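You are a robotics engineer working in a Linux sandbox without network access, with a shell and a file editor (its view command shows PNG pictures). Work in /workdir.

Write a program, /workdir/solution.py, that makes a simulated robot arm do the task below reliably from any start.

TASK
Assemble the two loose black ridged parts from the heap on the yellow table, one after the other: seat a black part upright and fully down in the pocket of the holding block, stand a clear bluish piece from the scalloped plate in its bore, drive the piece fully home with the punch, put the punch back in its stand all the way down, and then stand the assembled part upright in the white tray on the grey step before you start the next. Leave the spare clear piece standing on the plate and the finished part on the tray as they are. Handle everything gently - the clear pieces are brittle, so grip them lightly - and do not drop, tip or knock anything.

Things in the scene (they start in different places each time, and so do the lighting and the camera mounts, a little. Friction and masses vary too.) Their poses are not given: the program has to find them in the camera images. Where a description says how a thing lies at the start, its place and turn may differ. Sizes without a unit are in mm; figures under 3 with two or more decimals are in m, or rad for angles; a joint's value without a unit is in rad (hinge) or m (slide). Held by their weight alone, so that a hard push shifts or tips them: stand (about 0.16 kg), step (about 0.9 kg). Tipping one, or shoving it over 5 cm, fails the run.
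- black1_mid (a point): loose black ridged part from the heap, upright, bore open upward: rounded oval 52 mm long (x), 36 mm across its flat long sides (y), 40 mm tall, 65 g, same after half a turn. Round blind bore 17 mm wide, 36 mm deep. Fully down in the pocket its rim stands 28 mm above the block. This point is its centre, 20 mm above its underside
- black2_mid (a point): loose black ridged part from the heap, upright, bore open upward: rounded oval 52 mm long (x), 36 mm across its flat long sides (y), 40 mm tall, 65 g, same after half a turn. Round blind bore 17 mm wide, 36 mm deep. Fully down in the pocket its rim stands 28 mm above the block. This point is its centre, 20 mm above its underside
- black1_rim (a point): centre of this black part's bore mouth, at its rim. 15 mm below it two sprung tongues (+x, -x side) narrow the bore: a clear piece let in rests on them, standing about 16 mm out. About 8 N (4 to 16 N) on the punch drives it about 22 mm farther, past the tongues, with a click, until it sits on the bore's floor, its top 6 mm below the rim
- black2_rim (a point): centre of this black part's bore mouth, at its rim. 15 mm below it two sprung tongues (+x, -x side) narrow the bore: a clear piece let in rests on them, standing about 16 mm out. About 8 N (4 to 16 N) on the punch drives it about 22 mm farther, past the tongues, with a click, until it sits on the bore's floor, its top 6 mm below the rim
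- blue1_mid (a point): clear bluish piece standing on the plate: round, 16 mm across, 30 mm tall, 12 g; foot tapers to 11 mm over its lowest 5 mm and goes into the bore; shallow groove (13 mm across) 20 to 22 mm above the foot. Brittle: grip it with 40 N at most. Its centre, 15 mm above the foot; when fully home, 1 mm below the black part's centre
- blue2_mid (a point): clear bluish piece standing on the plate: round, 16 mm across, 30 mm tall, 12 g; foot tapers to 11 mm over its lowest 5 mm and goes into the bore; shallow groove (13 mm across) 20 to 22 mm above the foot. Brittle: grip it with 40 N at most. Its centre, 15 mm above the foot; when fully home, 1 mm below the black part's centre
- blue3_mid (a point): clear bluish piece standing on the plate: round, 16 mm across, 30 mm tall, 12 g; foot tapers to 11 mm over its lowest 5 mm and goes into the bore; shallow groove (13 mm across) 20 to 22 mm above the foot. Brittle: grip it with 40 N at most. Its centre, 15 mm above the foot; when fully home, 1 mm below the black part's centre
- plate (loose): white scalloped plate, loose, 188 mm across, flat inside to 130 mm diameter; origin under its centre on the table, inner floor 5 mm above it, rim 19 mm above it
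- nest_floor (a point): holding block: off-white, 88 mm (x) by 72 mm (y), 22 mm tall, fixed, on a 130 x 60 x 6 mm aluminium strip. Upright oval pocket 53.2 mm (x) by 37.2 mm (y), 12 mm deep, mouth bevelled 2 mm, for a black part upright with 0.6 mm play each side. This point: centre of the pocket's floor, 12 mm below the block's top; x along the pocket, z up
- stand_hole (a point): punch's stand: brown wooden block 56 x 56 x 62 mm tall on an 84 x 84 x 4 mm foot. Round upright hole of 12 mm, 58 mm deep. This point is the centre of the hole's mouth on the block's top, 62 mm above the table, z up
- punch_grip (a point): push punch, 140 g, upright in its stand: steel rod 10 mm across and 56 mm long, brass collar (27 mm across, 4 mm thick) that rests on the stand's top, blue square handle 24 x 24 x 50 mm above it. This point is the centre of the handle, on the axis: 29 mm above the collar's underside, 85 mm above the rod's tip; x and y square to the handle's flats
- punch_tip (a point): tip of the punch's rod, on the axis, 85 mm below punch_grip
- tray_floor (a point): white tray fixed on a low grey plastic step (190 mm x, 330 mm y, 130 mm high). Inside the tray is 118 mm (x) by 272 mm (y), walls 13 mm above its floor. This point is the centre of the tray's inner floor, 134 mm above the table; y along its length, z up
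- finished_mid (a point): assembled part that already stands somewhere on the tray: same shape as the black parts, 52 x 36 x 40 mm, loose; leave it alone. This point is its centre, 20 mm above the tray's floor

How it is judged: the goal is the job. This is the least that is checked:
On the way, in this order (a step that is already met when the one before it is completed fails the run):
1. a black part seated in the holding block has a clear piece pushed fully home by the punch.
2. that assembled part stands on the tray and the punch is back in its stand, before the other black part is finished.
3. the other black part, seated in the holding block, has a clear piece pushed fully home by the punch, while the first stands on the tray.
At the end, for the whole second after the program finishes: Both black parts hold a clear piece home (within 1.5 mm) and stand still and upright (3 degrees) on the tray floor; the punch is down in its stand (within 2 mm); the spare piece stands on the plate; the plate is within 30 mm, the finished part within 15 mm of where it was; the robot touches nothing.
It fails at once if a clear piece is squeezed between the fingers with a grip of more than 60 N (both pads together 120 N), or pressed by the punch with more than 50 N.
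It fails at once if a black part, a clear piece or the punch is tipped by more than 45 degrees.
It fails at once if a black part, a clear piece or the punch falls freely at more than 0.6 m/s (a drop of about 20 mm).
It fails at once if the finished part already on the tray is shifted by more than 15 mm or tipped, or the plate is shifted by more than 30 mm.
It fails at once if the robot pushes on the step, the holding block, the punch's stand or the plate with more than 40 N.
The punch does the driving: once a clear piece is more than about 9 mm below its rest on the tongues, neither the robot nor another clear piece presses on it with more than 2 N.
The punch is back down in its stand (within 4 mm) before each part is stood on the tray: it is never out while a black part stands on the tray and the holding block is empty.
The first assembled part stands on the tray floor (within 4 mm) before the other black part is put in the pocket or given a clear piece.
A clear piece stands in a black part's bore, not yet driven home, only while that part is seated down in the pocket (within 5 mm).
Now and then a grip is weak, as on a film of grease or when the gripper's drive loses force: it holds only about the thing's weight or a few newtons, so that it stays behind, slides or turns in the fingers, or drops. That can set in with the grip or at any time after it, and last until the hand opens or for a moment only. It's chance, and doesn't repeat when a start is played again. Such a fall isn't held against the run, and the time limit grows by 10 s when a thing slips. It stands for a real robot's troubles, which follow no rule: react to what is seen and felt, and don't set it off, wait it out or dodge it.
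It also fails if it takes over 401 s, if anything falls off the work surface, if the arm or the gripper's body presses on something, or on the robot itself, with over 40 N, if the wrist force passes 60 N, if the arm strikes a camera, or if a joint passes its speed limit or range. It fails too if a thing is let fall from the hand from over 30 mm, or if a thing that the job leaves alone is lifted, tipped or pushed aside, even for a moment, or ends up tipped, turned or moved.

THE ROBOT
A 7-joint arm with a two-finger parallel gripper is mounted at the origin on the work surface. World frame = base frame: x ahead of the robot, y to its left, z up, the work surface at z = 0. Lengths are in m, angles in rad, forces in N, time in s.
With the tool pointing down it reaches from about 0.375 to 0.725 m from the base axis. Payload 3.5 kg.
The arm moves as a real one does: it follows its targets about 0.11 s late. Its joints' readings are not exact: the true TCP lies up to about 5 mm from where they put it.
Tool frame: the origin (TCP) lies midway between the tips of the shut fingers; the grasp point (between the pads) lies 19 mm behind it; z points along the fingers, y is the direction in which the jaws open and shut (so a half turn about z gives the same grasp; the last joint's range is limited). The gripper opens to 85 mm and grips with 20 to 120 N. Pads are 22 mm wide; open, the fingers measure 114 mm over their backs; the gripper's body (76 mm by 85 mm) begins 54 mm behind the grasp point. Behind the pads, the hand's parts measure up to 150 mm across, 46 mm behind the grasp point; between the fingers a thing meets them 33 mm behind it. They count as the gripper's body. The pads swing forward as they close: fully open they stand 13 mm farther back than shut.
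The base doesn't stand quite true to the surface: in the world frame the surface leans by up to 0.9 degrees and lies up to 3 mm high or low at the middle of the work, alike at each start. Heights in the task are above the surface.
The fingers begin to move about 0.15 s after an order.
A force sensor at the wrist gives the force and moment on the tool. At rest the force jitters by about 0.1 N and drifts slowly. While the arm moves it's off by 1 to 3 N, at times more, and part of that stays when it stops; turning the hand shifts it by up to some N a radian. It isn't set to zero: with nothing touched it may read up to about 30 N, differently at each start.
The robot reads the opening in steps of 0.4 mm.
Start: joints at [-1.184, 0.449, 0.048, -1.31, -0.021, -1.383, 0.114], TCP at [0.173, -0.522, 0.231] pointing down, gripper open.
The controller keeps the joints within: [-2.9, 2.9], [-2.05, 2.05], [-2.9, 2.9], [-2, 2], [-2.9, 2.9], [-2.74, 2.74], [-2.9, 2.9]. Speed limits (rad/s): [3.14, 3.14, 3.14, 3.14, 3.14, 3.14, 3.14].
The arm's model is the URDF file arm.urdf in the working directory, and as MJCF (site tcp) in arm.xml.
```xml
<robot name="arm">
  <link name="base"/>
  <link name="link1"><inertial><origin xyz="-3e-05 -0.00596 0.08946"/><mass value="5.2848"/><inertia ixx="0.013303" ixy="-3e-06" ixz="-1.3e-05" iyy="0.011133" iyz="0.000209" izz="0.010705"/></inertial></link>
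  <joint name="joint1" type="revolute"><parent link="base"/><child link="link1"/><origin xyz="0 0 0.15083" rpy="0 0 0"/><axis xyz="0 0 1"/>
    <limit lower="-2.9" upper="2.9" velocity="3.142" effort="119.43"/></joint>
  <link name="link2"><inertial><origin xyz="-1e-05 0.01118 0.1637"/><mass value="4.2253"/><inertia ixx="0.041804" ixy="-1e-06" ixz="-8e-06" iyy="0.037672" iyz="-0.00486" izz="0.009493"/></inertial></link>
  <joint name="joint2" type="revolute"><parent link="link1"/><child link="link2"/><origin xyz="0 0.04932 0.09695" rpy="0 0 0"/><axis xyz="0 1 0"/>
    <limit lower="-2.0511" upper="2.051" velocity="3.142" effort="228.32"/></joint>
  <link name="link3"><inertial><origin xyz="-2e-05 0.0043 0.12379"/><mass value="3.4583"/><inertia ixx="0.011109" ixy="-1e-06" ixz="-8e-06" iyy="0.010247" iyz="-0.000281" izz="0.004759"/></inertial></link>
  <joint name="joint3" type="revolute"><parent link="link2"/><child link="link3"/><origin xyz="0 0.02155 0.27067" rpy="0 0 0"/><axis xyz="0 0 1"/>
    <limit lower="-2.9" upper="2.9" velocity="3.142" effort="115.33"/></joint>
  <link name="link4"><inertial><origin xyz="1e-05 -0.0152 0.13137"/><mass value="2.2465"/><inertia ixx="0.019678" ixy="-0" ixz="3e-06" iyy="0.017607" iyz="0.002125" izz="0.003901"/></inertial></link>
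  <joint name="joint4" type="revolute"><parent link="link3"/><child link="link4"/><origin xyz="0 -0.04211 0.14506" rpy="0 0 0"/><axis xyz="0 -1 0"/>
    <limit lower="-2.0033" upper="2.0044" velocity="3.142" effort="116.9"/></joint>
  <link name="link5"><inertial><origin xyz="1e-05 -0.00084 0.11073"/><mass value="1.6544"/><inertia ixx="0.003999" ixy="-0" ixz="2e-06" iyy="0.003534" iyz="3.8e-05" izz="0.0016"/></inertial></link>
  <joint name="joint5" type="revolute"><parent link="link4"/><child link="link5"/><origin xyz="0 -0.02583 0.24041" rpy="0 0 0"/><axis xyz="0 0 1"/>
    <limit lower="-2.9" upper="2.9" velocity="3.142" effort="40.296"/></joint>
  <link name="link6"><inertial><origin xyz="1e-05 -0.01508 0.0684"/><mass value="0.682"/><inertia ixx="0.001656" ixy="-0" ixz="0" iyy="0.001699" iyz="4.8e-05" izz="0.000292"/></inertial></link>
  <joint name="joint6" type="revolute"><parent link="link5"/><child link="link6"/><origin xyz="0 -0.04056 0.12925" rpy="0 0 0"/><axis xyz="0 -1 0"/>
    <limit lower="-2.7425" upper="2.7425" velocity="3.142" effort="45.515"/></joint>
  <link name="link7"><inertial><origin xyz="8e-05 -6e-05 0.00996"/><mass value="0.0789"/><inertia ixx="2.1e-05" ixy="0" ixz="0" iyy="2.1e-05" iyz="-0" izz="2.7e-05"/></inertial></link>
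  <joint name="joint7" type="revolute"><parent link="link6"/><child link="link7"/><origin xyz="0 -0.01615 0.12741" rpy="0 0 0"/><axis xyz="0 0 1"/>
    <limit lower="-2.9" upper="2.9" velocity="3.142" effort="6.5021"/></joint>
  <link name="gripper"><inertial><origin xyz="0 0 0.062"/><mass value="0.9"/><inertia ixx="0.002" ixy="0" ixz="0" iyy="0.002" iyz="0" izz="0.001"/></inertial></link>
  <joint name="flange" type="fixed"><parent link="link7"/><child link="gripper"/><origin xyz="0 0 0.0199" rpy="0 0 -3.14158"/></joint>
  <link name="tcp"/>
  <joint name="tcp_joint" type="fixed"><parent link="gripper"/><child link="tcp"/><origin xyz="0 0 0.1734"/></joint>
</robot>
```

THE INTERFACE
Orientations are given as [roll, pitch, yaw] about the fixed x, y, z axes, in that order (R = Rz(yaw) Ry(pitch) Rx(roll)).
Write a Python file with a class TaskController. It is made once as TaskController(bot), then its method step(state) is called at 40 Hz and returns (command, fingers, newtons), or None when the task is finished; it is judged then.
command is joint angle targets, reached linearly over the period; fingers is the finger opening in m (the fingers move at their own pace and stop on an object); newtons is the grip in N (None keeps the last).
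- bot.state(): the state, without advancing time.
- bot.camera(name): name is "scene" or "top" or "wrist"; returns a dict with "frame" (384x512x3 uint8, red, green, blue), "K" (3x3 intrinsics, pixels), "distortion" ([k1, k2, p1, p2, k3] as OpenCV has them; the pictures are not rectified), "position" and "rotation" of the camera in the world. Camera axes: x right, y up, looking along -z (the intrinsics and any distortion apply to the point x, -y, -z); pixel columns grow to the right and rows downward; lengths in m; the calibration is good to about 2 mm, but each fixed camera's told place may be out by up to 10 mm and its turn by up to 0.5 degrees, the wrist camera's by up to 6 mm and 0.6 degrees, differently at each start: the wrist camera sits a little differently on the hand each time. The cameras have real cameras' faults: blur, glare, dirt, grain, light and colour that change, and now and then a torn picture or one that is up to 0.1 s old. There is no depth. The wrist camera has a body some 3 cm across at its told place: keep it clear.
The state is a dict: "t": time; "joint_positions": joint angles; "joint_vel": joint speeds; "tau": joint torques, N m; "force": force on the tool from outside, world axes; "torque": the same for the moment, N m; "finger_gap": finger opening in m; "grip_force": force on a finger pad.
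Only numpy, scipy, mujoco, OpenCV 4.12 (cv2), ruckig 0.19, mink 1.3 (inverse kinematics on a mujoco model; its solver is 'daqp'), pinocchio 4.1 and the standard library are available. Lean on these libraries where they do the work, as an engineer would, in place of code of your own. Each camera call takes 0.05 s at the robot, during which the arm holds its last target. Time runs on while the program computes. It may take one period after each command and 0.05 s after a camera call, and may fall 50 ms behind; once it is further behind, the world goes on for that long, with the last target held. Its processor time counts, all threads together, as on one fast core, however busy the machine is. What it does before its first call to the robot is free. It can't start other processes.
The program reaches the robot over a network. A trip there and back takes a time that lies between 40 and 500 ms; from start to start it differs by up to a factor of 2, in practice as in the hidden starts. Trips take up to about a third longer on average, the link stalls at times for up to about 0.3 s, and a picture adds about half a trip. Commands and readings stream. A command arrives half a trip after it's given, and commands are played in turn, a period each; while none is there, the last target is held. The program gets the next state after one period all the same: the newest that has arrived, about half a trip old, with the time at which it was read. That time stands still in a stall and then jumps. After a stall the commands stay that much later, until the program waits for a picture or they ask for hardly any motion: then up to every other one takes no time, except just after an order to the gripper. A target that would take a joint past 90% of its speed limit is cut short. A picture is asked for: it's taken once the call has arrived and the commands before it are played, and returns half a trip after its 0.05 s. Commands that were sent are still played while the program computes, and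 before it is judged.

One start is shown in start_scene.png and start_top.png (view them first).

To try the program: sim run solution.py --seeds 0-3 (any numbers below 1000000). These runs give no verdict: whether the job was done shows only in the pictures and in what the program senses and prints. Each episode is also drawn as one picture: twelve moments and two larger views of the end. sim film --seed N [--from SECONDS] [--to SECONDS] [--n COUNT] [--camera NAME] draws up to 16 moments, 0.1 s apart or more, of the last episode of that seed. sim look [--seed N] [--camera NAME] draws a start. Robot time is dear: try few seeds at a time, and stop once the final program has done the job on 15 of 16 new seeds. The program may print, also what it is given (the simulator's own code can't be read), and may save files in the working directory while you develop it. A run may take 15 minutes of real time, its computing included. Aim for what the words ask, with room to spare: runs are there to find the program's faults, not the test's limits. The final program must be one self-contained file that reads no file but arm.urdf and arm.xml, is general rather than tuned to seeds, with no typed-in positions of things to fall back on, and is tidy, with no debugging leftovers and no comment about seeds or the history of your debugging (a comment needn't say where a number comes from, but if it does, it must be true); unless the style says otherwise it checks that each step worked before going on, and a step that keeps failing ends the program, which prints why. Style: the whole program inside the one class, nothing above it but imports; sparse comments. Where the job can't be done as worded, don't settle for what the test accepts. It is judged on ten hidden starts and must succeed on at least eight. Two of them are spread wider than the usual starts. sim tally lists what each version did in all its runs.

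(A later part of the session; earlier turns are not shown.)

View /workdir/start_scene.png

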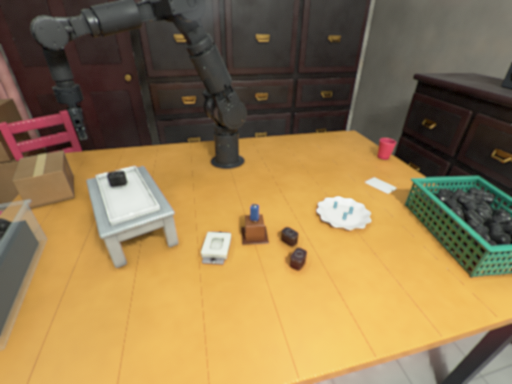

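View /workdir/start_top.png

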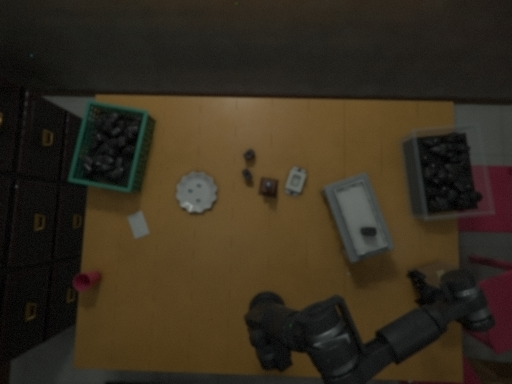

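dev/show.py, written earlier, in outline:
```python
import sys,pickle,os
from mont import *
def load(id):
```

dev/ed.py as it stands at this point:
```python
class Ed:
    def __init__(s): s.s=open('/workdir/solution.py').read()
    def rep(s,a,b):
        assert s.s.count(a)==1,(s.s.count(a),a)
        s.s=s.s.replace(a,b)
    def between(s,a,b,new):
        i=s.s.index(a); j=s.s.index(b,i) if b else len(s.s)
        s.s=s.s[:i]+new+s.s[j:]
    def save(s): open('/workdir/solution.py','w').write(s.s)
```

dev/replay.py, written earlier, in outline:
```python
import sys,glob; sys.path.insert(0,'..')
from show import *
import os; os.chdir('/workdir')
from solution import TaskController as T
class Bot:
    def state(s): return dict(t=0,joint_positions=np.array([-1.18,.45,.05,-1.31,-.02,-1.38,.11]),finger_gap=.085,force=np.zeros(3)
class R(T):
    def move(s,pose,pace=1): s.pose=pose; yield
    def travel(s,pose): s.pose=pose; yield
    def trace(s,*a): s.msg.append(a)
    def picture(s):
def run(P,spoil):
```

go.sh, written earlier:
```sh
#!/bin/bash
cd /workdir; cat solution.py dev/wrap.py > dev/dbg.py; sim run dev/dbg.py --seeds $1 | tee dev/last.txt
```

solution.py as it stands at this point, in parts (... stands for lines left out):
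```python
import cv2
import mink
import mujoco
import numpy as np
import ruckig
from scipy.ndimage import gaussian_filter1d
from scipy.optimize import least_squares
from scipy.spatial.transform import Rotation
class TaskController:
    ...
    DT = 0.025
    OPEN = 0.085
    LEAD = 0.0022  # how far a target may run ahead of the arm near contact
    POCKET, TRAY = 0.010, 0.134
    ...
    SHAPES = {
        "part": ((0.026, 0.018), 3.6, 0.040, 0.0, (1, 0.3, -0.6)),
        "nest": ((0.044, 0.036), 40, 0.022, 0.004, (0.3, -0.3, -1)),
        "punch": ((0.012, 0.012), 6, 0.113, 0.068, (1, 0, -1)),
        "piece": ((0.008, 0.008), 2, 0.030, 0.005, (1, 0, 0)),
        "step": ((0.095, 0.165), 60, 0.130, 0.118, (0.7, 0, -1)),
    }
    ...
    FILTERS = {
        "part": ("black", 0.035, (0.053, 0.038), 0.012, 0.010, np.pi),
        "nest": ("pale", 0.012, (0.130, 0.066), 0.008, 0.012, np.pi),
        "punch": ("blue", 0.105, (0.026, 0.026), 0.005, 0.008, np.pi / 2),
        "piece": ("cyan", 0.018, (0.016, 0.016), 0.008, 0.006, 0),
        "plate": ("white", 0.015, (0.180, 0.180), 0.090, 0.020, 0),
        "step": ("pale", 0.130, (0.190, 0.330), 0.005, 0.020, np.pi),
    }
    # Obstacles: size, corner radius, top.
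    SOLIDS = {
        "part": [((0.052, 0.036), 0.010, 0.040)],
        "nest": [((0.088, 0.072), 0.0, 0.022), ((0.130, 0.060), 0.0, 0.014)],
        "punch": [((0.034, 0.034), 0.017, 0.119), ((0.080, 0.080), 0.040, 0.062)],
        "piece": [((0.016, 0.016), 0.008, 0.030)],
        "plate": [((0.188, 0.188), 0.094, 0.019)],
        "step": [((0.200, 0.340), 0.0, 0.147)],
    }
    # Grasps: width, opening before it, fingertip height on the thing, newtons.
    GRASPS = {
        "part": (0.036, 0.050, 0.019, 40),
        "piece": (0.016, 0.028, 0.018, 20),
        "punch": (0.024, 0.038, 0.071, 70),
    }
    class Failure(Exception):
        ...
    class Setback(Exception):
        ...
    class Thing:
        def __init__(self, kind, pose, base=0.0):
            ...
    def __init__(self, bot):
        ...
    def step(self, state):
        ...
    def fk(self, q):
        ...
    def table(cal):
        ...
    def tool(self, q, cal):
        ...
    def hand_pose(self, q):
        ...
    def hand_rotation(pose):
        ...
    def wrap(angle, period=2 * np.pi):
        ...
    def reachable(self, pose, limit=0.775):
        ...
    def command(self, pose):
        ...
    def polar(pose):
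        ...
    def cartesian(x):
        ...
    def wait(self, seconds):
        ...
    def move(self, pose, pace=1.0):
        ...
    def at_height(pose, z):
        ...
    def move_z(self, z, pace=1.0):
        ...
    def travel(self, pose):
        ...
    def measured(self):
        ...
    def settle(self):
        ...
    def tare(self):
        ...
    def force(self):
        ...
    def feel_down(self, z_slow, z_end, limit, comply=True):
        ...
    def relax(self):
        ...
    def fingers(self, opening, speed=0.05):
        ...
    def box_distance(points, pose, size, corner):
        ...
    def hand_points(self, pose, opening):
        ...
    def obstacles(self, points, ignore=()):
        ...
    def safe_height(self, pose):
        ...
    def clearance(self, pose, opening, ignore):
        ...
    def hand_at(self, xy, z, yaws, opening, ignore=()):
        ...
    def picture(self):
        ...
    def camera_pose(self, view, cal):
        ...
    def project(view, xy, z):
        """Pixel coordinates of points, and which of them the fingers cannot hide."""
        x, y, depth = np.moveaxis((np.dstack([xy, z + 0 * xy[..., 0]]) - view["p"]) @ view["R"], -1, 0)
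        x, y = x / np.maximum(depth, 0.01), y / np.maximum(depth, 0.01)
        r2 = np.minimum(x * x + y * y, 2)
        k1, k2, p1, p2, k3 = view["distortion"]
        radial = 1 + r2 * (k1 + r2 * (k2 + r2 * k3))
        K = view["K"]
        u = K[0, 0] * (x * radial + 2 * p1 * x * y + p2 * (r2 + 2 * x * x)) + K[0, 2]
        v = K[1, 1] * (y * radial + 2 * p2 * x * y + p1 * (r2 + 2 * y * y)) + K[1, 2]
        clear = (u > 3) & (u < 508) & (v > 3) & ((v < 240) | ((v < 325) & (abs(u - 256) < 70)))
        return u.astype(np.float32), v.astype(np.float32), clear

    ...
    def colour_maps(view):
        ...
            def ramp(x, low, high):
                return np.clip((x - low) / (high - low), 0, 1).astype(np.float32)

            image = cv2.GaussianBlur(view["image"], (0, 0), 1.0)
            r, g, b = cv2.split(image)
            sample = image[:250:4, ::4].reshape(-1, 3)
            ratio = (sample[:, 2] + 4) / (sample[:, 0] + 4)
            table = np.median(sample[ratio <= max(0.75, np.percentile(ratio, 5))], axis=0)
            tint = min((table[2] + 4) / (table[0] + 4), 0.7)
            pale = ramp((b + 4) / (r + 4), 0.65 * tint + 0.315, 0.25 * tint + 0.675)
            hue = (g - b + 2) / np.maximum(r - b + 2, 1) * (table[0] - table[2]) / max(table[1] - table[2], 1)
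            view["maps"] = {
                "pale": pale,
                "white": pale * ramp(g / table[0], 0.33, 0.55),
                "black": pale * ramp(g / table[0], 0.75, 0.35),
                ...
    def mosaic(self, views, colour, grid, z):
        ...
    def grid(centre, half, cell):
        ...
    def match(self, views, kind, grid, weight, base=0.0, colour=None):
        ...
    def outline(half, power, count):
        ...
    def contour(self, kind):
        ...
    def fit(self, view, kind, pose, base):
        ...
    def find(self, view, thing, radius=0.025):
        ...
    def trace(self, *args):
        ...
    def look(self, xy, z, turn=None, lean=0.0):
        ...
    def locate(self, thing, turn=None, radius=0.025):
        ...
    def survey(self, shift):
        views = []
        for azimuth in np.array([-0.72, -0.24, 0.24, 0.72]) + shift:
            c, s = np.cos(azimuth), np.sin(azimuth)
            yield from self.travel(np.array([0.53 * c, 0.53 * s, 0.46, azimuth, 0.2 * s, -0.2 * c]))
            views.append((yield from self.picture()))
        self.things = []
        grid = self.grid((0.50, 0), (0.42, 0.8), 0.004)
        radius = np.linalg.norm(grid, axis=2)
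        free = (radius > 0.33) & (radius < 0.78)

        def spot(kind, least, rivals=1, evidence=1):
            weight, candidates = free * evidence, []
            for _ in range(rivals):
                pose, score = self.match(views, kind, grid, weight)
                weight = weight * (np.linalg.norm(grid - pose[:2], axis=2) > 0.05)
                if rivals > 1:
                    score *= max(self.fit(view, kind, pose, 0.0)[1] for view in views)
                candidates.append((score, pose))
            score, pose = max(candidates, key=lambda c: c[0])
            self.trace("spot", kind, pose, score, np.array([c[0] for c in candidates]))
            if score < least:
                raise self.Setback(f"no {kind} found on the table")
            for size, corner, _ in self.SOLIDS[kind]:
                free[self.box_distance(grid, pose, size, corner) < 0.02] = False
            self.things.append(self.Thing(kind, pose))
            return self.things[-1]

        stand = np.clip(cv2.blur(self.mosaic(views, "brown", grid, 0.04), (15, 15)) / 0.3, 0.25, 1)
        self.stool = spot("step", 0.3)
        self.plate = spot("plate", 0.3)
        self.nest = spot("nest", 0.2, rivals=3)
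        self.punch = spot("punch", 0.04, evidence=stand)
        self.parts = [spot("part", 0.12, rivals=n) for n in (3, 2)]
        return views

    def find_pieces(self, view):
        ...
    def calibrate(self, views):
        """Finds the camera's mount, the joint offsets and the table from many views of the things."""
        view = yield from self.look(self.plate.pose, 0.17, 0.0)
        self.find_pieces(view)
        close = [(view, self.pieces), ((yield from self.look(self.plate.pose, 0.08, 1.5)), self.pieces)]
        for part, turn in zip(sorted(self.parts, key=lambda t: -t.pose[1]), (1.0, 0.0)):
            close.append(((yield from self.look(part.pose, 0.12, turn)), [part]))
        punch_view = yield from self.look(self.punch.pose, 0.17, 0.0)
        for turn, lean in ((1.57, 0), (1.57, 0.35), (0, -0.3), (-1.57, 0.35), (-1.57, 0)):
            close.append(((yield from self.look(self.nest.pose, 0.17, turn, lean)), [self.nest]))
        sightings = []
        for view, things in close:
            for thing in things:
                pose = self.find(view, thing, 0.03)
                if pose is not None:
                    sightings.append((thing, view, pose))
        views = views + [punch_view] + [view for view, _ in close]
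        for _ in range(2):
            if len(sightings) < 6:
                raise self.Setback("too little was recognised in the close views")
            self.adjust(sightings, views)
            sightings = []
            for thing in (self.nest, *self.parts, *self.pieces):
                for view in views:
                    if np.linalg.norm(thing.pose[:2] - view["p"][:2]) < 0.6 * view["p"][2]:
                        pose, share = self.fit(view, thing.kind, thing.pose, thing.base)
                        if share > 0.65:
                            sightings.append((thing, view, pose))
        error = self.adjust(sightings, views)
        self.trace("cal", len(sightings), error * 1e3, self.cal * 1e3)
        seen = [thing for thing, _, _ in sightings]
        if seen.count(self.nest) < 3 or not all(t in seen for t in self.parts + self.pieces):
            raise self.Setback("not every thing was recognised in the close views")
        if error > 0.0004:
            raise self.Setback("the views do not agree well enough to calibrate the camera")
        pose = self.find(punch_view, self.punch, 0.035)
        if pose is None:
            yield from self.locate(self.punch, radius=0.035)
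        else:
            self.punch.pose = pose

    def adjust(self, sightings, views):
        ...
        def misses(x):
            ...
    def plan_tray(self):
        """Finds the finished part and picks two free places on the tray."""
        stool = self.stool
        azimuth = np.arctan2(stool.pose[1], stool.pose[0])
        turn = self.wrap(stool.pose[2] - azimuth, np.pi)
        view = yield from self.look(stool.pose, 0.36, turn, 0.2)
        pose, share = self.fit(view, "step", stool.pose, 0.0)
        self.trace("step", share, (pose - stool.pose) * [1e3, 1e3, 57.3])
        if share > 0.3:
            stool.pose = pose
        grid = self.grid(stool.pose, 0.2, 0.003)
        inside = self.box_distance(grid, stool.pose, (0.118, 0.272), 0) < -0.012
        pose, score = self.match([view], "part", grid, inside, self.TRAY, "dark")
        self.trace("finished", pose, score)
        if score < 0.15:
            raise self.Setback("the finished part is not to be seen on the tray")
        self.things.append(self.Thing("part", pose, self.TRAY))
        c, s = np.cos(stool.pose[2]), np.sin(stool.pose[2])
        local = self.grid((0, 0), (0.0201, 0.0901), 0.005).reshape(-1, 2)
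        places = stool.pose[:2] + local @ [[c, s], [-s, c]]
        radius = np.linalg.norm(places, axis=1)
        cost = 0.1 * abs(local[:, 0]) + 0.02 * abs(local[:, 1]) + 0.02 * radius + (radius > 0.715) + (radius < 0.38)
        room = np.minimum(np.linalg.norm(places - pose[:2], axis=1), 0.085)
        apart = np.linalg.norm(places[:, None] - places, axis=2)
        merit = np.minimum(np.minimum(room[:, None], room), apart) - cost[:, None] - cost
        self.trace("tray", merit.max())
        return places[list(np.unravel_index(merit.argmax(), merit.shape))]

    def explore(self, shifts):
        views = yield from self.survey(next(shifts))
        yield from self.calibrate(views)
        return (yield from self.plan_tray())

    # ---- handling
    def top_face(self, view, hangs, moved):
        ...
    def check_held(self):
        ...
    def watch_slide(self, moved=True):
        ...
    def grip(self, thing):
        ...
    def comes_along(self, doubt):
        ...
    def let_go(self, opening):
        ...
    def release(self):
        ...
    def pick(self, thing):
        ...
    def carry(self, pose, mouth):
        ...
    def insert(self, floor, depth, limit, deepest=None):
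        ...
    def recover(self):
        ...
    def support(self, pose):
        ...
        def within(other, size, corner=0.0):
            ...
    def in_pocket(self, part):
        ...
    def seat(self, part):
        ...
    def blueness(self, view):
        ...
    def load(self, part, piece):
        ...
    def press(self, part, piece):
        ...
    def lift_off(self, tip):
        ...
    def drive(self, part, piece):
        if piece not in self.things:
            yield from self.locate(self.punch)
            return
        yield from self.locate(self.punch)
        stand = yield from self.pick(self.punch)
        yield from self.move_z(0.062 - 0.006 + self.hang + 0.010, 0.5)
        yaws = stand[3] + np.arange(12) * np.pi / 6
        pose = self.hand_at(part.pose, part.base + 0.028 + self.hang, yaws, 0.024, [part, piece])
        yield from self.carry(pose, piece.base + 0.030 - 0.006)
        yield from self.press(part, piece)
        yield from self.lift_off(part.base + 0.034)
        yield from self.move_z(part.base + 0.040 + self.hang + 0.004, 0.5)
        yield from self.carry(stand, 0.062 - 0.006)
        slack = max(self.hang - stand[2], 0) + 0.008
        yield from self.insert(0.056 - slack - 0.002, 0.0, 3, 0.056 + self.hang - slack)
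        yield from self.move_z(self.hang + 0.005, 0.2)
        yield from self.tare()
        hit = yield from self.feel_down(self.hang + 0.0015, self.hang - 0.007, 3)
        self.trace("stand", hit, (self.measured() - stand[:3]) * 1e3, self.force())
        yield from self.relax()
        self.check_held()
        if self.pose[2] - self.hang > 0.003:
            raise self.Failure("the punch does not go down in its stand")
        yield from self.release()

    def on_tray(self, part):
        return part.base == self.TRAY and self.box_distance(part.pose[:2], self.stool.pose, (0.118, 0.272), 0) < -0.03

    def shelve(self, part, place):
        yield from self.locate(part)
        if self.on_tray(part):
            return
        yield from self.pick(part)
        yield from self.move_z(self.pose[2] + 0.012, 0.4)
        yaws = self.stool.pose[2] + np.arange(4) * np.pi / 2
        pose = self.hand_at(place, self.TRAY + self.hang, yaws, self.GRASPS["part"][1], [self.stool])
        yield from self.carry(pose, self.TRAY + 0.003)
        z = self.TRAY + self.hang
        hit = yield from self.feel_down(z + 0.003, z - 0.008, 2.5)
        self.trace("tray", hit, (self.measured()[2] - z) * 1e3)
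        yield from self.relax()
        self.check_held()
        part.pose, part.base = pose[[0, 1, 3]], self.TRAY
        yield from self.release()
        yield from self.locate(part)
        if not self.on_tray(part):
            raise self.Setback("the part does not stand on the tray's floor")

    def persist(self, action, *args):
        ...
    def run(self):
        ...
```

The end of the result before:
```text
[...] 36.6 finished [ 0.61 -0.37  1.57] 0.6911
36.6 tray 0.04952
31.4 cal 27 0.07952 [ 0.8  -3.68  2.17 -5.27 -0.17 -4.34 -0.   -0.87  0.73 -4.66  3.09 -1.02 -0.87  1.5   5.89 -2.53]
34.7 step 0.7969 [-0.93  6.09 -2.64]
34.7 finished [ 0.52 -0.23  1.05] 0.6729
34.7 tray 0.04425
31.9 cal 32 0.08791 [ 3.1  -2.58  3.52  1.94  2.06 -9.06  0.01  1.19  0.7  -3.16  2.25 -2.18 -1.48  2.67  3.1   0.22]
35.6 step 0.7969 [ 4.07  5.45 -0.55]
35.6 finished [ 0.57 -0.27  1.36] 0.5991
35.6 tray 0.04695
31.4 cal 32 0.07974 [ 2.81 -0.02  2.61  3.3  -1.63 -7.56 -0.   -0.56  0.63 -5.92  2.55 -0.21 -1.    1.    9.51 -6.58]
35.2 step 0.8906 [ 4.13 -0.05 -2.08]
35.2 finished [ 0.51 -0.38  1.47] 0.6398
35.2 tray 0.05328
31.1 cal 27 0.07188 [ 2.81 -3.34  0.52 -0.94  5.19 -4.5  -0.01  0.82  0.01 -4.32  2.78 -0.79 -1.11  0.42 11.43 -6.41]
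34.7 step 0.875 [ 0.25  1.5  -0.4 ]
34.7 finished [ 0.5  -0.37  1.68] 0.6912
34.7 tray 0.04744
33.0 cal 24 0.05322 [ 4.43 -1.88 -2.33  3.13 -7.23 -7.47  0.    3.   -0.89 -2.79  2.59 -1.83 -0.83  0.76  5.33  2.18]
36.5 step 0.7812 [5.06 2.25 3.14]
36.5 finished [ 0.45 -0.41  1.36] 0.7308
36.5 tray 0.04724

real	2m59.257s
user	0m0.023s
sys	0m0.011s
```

```bash
cd /workdir/dev; head -6 ../data/r_109275.txt; python - <<'E'
from show import *
import glob
L,P=load(109275); ims=[p['frame'] for p in P[:4]]
mont(ims,4,'../m1.png')
ims=[]
for f in sorted(glob.glob('../data/r_*.pkl')):
    id=f.split('_')[-1][:-4]
    if id=='109275': continue
    L,P=load(id); a=P[-1]['frame'].copy(); cv2.putText(a,id,(5,20),0,.8,(0,255,0),2); ims+=[P[4]['frame'],P[10]['frame'],a]
mont(ims,6,'../m.png',0.6)
E
```

View /workdir/m1.png

View /workdir/m.png

```text
8.2 spot step [ 0.43 -0.4   1.99] 0.8656 [0.87]
8.2 spot plate [0.52 0.39 0.  ] 0.8537 [0.85]
8.2 spot nest [ 0.46 -0.08  3.04] 0.6768 [0.47 0.68 0.13]
8.2 spot punch [ 0.63 -0.1   0.94] 0.2383 [0.24]
8.2 spot part [0.41 0.61 1.57] 0.07928 [0.08 0.07 0.08]
8.2 SETBACK no part found on the table
```

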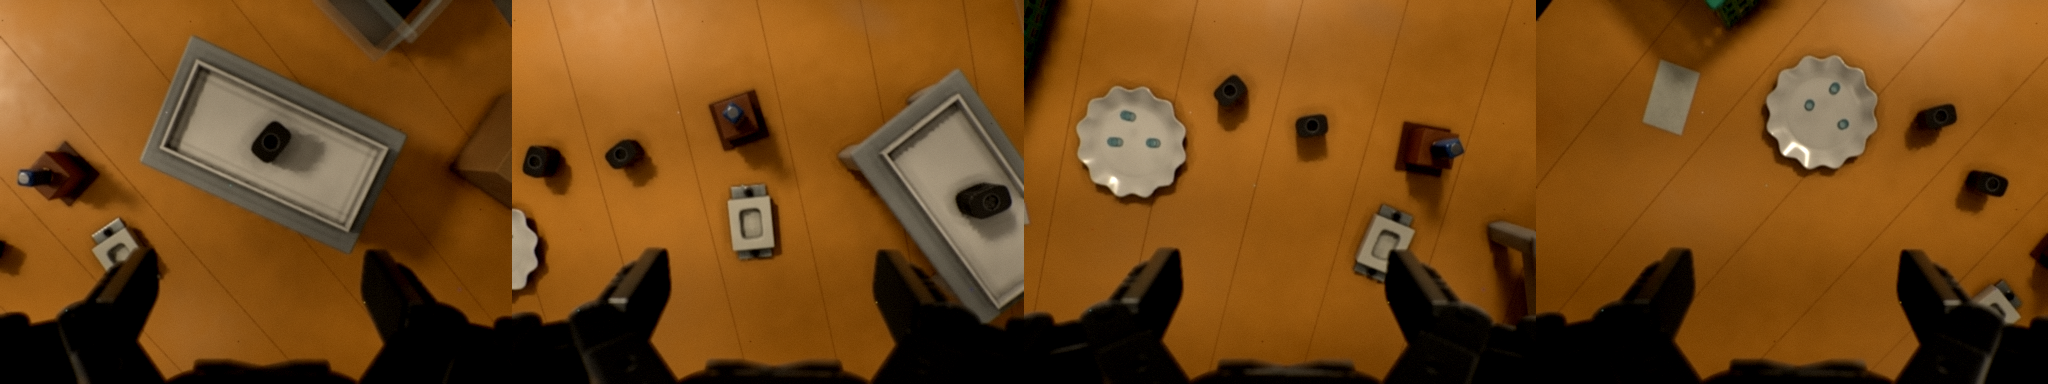

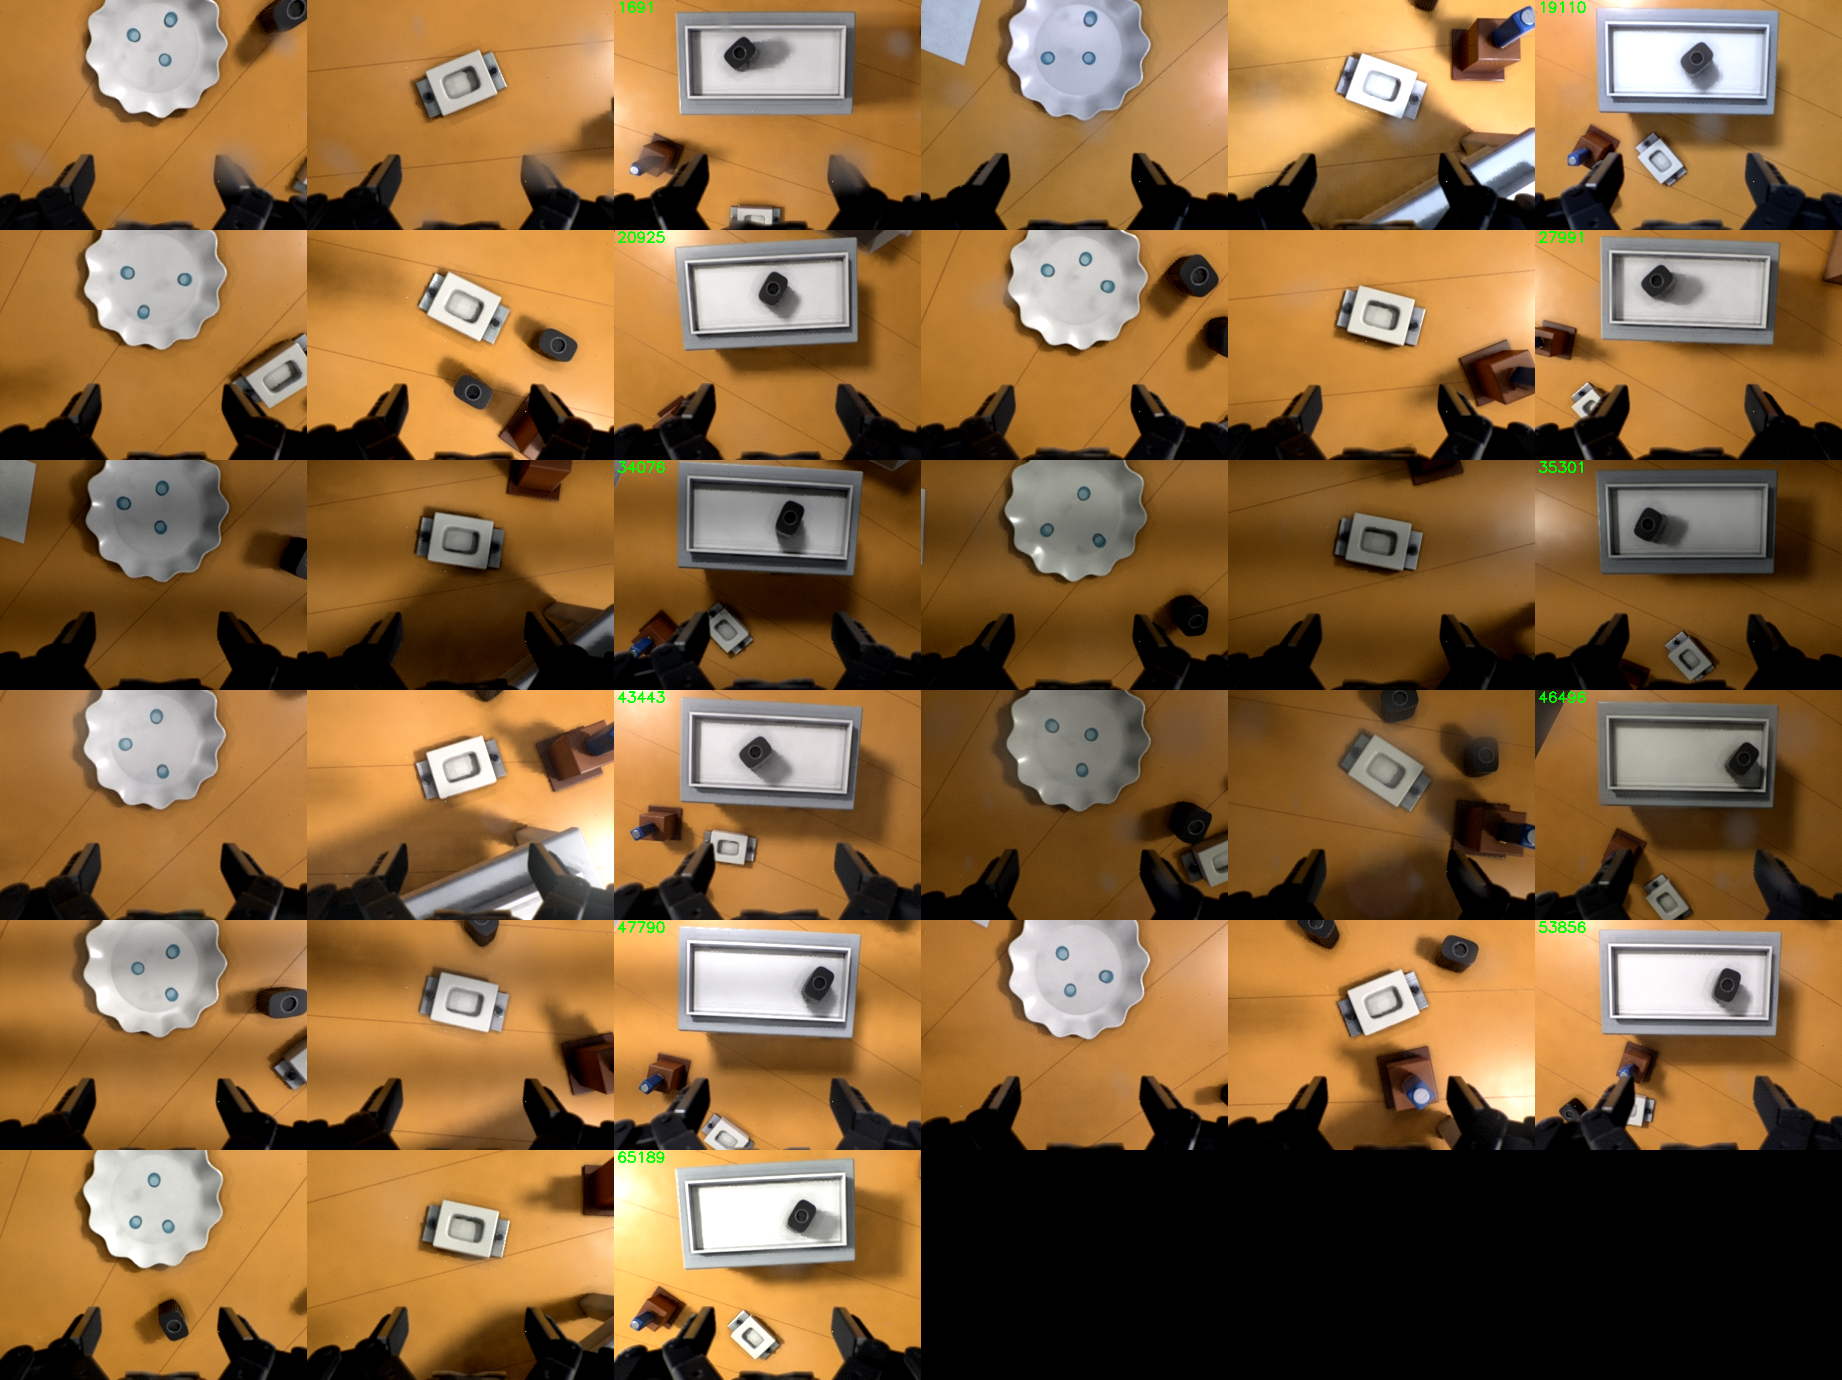

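```bash
cd /workdir/dev; python - <<'E'
from ed import *
e=Ed()
e.rep('''                "black": pale * ramp(g / table[0], 0.75, 0.35),''','''                "black": np.maximum(pale, ramp((r - b) / (table[0] - table[2]), 0.3, 0.1))
                * ramp(g / table[0], 0.75, 0.35),''')
e.rep("((v < 240) |","((v < 236) |")
e.between('''        self.things.append(self.Thing("part", pose, self.TRAY))''','''    def explore(''','''        fitted, share = self.fit(view, "part", pose, self.TRAY)
        self.trace("finished fit", share, (fitted - pose) * [1e3, 1e3, 57.3])
        finished = self.Thing("part", fitted if share > 0.5 else pose, self.TRAY)
        self.things.append(finished)
        return self.free_places(finished)

    def free_places(self, finished):
        """The two poses on the tray that leave the parts and the fingers the most room."""
        def placed(points, poses):
            turn = np.exp(1j * poses[:, 2:])
            return (poses[:, :2] @ [[1], [1j]] + turn * (points @ [1, 1j]))[..., None].view(float)

        local = self.grid((0, 0), (0.0321, 0.1121), 0.008).reshape(-1, 2)
        centres = placed(local, self.stool.pose[None])[0]
        radius = np.linalg.norm(centres, axis=1)
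        centres = centres[(radius > 0.38) & (radius < 0.718)]
        poses = np.array([[*c, self.stool.pose[2] + k * np.pi / 4] for c in centres for k in range(4)]).reshape(-1, 3)
        body = self.outline(*self.SHAPES["part"][:2], 16)[0]
        fingers = [(x, y) for x in (-0.011, 0.011) for y in (-0.040, 0.040)]
        swept = placed(np.r_[body, fingers], poses)

        def room(other):
            return self.box_distance(swept, other, *self.SOLIDS["part"][0][:2]).min(axis=1)

        walls = -self.box_distance(swept[:, :16], self.stool.pose, (0.118, 0.272), 0).max(axis=1)
        alone = np.minimum(np.minimum(room(finished.pose), walls), 0.02)
        best = np.argsort(0.003 * np.linalg.norm(poses[:, :2], axis=1) - alone)[:400]
        poses, swept, alone = poses[best], swept[best], alone[best]
        both = np.array([np.minimum(np.minimum(room(pose), alone), own) for pose, own in zip(poses, alone)])
        if not both.size or both.max() < 0.003:
            raise self.Failure("there is no room for two more parts on the tray within reach")
        self.trace("tray", both.max())
        return poses[list(np.unravel_index(both.argmax(), both.shape))]

''')
e.rep("        yaws = self.stool.pose[2] + np.arange(4) * np.pi / 2\n","        yaws = place[2] + np.array([0, np.pi])\n")
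e.rep("self.stool.pose, (0.118, 0.272), 0) < -0.03","self.stool.pose, (0.118, 0.272), 0) < -0.016")
e.save()
E
cat > t_tray.py <<'E'
from replay import *
import time
ims=[]
for f in sorted(glob.glob('data/r_*.pkl')):
    L,P=load(f[7:-4])
    if len(P)!=15:
        c=R(Bot()); c.P=iter(P); c.spoil=lambda x:x; c.msg=[]
        for _ in c.survey(0): pass
        print(c.msg); continue
    c=run(P,lambda x:x); t=time.time(); c.free_places(c.things[-1]); print(f,c.fail,c.msg[-3:-1],time.time()-t,[m[4] for m in c.msg if m[:2]==('spot','part')])
    p=P[-1]; v=dict(p); v['p'],v['R']=c.camera_pose(p,c.cal); im=p['frame'].copy()
    def draw(pts,pose,z,col):
        cs,sn=np.cos(pose[2]),np.sin(pose[2]); u,w,_=T.project(v,(pose[:2]+np.array(pts)@[[cs,sn],[-sn,cs]])[None],z)
        cv2.polylines(im,[np.c_[u[0],w[0]].round().astype(np.int32)],True,col)
    draw([(-.059,-.136),(.059,-.136),(.059,.136),(-.059,.136)],c.stool.pose,.147,(255,0,0))
    o=T.outline((.026,.018),3.6,30)[0]; draw(o,c.things[-1].pose,.174,(0,255,0))
    for q in c.places: draw(o,q,.174,(0,0,255)); draw([(-.011,-.04),(.011,-.04),(.011,.04),(-.011,.04)],q,.174,(255,0,255))
    ims.append(im[:230,60:460])
mont(ims,4,'m.png',1.2)
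E
python t_tray.py
```

View /workdir/m.png

```text
[('spot', 'step', array([ 0.43, -0.4 ,  1.99]), np.float64(0.862622082233429), array([0.86])), ('spot', 'plate', array([0.52, 0.39, 0.  ]), np.float64(0.8535992503166199), array([0.85])), ('spot', 'nest', array([ 0.46, -0.08,  3.04]), np.float64(0.6768164277076721), array([0.47, 0.68, 0.13])), ('spot', 'punch', array([ 0.63, -0.1 ,  0.94]), np.float32(0.23832025), array([0.24], dtype=float32)), ('spot', 'part', array([0.62, 0.1 , 1.99]), np.float64(0.5451600219194705), array([0.55, 0.53, 0.08])), ('spot', 'part', array([0.64, 0.24, 2.72]), np.float64(0.5304193255993036), array([0.53, 0.08]))]
data/r_1691.pkl None [('finished fit', np.float64(0.8557692307692307), array([ 1.34, -1.67, -4.56])), ('tray', np.float64(0.02))] 0.23274731636047363 [array([0.7 , 0.67, 0.12]), array([0.67, 0.12])]
data/r_19110.pkl None [('finished fit', np.float64(0.7692307692307693), array([ 2.66, -1.02, -1.18])), ('tray', np.float64(0.02))] 0.23750042915344238 [array([0.7 , 0.67, 0.18]), array([0.67, 0.18])]
data/r_20925.pkl None [('finished fit', np.float64(0.8365384615384616), array([ 0.16, -0.34, -0.07])), ('tray', np.float64(0.01711142458951473))] 0.2526674270629883 [array([0.68, 0.7 , 0.05]), array([0.68, 0.05])]
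data/r_27991.pkl None [('finished fit', np.float64(0.8365384615384616), array([2.38, 1.26, 0.43])), ('tray', np.float64(0.02))] 0.2418994903564453 [array([0.65, 0.66, 0.14]), array([0.65, 0.14])]
data/r_34076.pkl None [('finished fit', np.float64(0.8269230769230769), array([ 1.05, -0.26, -5.65])), ('tray', np.float64(0.01427358696235563))] 0.2315845489501953 [array([0.59, 0.63, 0.16]), array([0.59, 0.16])]
data/r_35301.pkl None [('finished fit', np.float64(0.7980769230769231), array([ 2.04, -0.05, -4.81])), ('tray', np.float64(0.02))] 0.24352502822875977 [array([0.63, 0.63, 0.06]), array([0.63, 0.06])]
data/r_43443.pkl None [('finished fit', np.float64(0.7980769230769231), array([1.79, 0.75, 2.8 ])), ('tray', np.float64(0.017037316722171805))] 0.2497560977935791 [array([0.7 , 0.72, 0.04]), array([0.7 , 0.04])]
data/r_46496.pkl None [('finished fit', np.float64(0.9038461538461539), array([-0.62, -2.17,  5.44])), ('tray', np.float64(0.02))] 0.25615811347961426 [array([0.64, 0.58, 0.07]), array([0.58, 0.07])]
data/r_47790.pkl None [('finished fit', np.float64(0.9230769230769231), array([-1.38, -1.74,  7.38])), ('tray', np.float64(0.02))] 0.25214385986328125 [array([0.68, 0.61, 0.08]), array([0.61, 0.08])]
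data/r_53856.pkl None [('finished fit', np.float64(0.8846153846153846), array([ 0.03, -0.43,  4.65])), ('tray', np.float64(0.02))] 0.22055411338806152 [array([0.67, 0.63, 0.06]), array([0.63, 0.06])]
data/r_65189.pkl None [('finished fit', np.float64(0.875), array([ 0.19,  0.61, -0.08])), ('tray', np.float64(0.02))] 0.23469018936157227 [array([0.73, 0.62, 0.06]), array([0.62, 0.06])]
```

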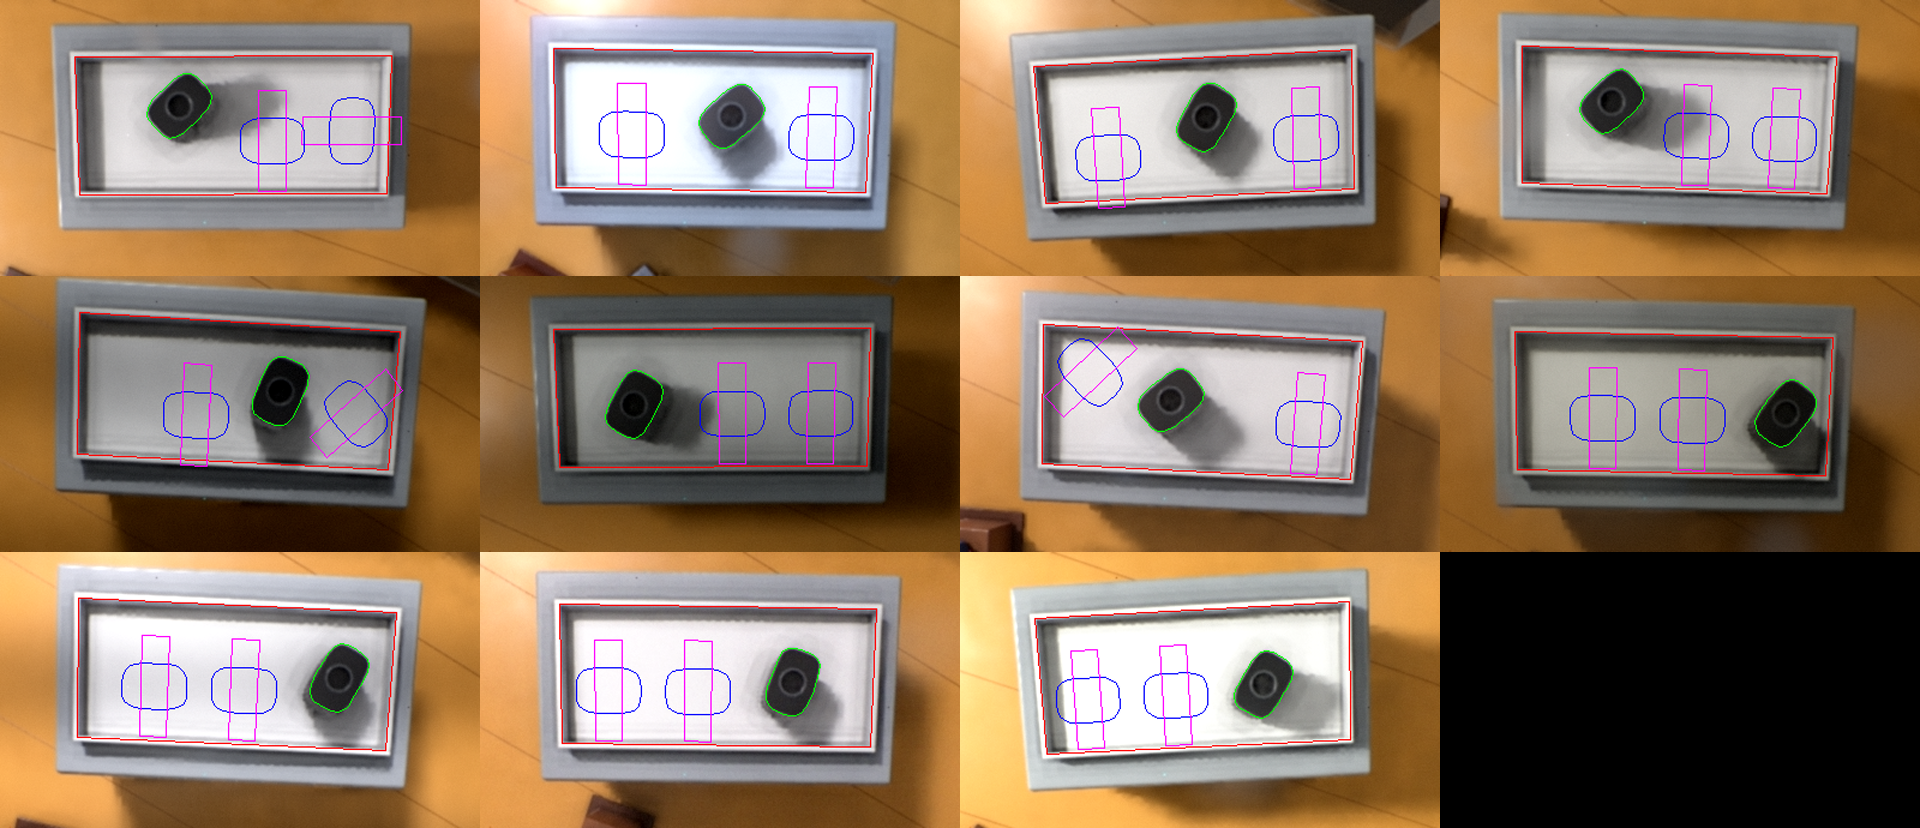

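```bash
cd /workdir/dev; python - <<'E'
from ed import *
e=Ed()
e.rep('''        "punch": [((0.034, 0.034), 0.017, 0.119), ((0.080, 0.080), 0.040, 0.062)],
''','''        "punch": [((0.034, 0.034), 0.017, 0.119)],
        "stand": [((0.080, 0.080), 0.040, 0.062)],
''')
e.rep('''        self.parts = [spot("part"''','''        self.stand = self.Thing("stand", self.punch.pose)
        self.things.append(self.stand)
        free &= np.linalg.norm(grid - self.stand.pose[:2], axis=2) > 0.055
        self.parts = [spot("part"''')
e.rep('''        stand = np.clip(cv2.blur''','''        wood = np.clip(cv2.blur''')
e.rep("evidence=stand","evidence=wood")
e.rep('''            self.punch.pose = pose
''','''            self.punch.pose = pose
        self.stand.pose = self.punch.pose
''')
e.rep('''        if piece not in self.things:
            yield from self.locate(self.punch)
            return
        yield from self.locate(self.punch)
''','''        yield from self.locate(self.punch)
        if piece not in self.things:  # already driven home, and the punch has dropped back into its stand
            return
''')
e.save()
E
cd ..; mkdir -p data/b3; mv data/r_* data/b3/; time dev/go.sh 12,17,9,15 | grep -v "^seed.*drawn"
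cat > dev/summ.py <<'E'
import re,sys
sys.path.insert(0,'/workdir/dev')
from show import *
for id in re.findall(r'id (\d+)',open('/workdir/dev/last.txt').read()):
    T=open(f'/workdir/data/r_{id}.txt').read().splitlines(); print('==',id)
    W=[t.split() for t in T]
    print(' seat',[w[6] for w in W if w[1:3]==['insert','part']],'piece',[w[5:7] for w in W if w[1:3]==['insert','piece']],'press',[w[2:] for w in W if w[1]=='press'],'tray',[w[2:] for w in W if w[1]=='tray'],'blue',[w[2] for w in W if w[1]=='blueness'],'clear',min([float(w[3]) for w in W if w[1]=='clearance'] or [0]))
    for t,w in zip(T,W):
        if w[1]=='slide' and (abs(float(w[3]))>1.4 or float(w[4])<.5) or w[1]=='find' and max(float(w[4]),float(w[5]))<.7 and float(w[0])>37 or w[1] in('SETBACK','lost') or w[1]=='insert' and w[3:5]!=['(0,','0)']: print('  ',t)
    L,P=load(id); on=(L[:,13]==0); idx=np.flatnonzero(np.diff(on*1))
    for a,b in zip(idx[::2]+1,idx[1::2]):
        S=L[a:b]; g=S[:,12]; med=g.max(); k=np.argmax(g>0.8*med); lo=np.flatnonzero(g[k:]<0.7*med)+k
        if len(lo): print('   grip',round(S[k,0],1),'len',round(S[-1,0]-S[k,0],1),'max',round(med),'dip at',(S[lo[[0,-1]],0]-S[k,0]).round(2),g[lo].min().round(1))
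E
python dev/summ.py
```

```text
seed 12: ran (239.77 s, 3.89 s of it while the program computed)
  peaks (forces smoothed over 0.04 s; joint_speed as a share of its limit): {'wrist_N': 22.29, 'joint_speed': 0.67}
  printed:
    id 34076
    Done at 238 s
seed 17: ran (226.57 s, 3.77 s of it while the program computed)
  peaks (forces smoothed over 0.04 s; joint_speed as a share of its limit): {'wrist_N': 23.81, 'joint_speed': 0.75}
  printed:
    id 109275
    Done at 225 s
seed 9: ran (244.49 s, 3.79 s of it while the program computed)
  peaks (forces smoothed over 0.04 s; joint_speed as a share of its limit): {'wrist_N': 22.17, 'joint_speed': 0.69}
  printed:
    id 43443
    Done at 243 s
seed 15: ran (281.6 s, 3.98 s of it while the program computed)
  peaks (forces smoothed over 0.04 s; joint_speed as a share of its limit): {'wrist_N': 24.72, 'joint_speed': 0.76}
  printed:
    id 19110
    138 s: the grip on the part did not hold
    170 s: the grip on the part did not hold
    Done at 280 s
4 run
== 34076
 seat ['0.9657', '0.3538'] piece [['True', '-0.2761'], ['True', '-0.4827']] press [['True', '0.5259', '70.75'], ['True', '0.4944', '70.75']] tray [['0.01444'], ['True', '7.781'], ['True', '0.6602']] blue ['0.4656', '0.4995'] clear 0.01935
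   92.8 slide punch -1.5 0.8791 69.09
   130.2 slide part 6.75 0.4139 45.67
   131.2 slide part 7.25 0.3728 45.67
   230.9 slide part -0.25 0.4973 39.99
   grip 124.0 len 9.4 max 47 dip at [3.07 3.17] 5.8
   grip 164.9 len 12.8 max 19 dip at [ 0.87 12.77] 12.4
== 109275
 seat ['1.076', '0.846'] piece [['True', '-0.1025'], ['True', '-1.013']] press [['True', '1.076', '70.75'], ['True', '0.8675', '71']] tray [['0.02'], ['True', '-0.3105'], ['True', '-0.7451']] blue ['0.8223', '0.8103'] clear 0.02386
   120.9 slide part 4.25 0.698 45.69
   grip 59.6 len 11.0 max 20 dip at [1.94 2.05] 0.9
   grip 114.0 len 11.0 max 46 dip at [3.12 3.23] 5.1
== 43443
 seat ['-0.4413', '-1.189'] piece [['False', '-1.02'], ['False', '-0.7598']] press [['True', '-0.6921', '71'], ['True', '-0.2278', '70.5']] tray [['0.01707'], ['True', '-0.7195'], ['True', '-0.9269']] blue ['0.2674', '0.2317'] clear 0.02201
   196.5 slide punch -1.5 0.7311 68.5
== 19110
 seat ['-2.14', '-0.6934'] piece [['False', '-1.1'], ['False', '-1.227']] press [['True', '-0.5735', '70.5'], ['True', '-0.8097', '70.75']] tray [['0.02'], ['True', '-2.368'], ['True', '-1.023']] blue ['0.3508', '0.35'] clear 0.01669
   51.5 slide part 2.75 0.5565 47.1
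   137.6 SETBACK the grip on the part did not hold
   150.6 slide part 1.25 0.4821 40.04
   169.8 SETBACK the grip on the part did not hold
   grip 44.8 len 14.0 max 48 dip at [5.02 5.16] 6.3
   grip 167.3 len 0.2 max 41 dip at [0.22 0.24] 14.7

real	7m47.346s
user	0m0.032s
sys	0m0.019s
```

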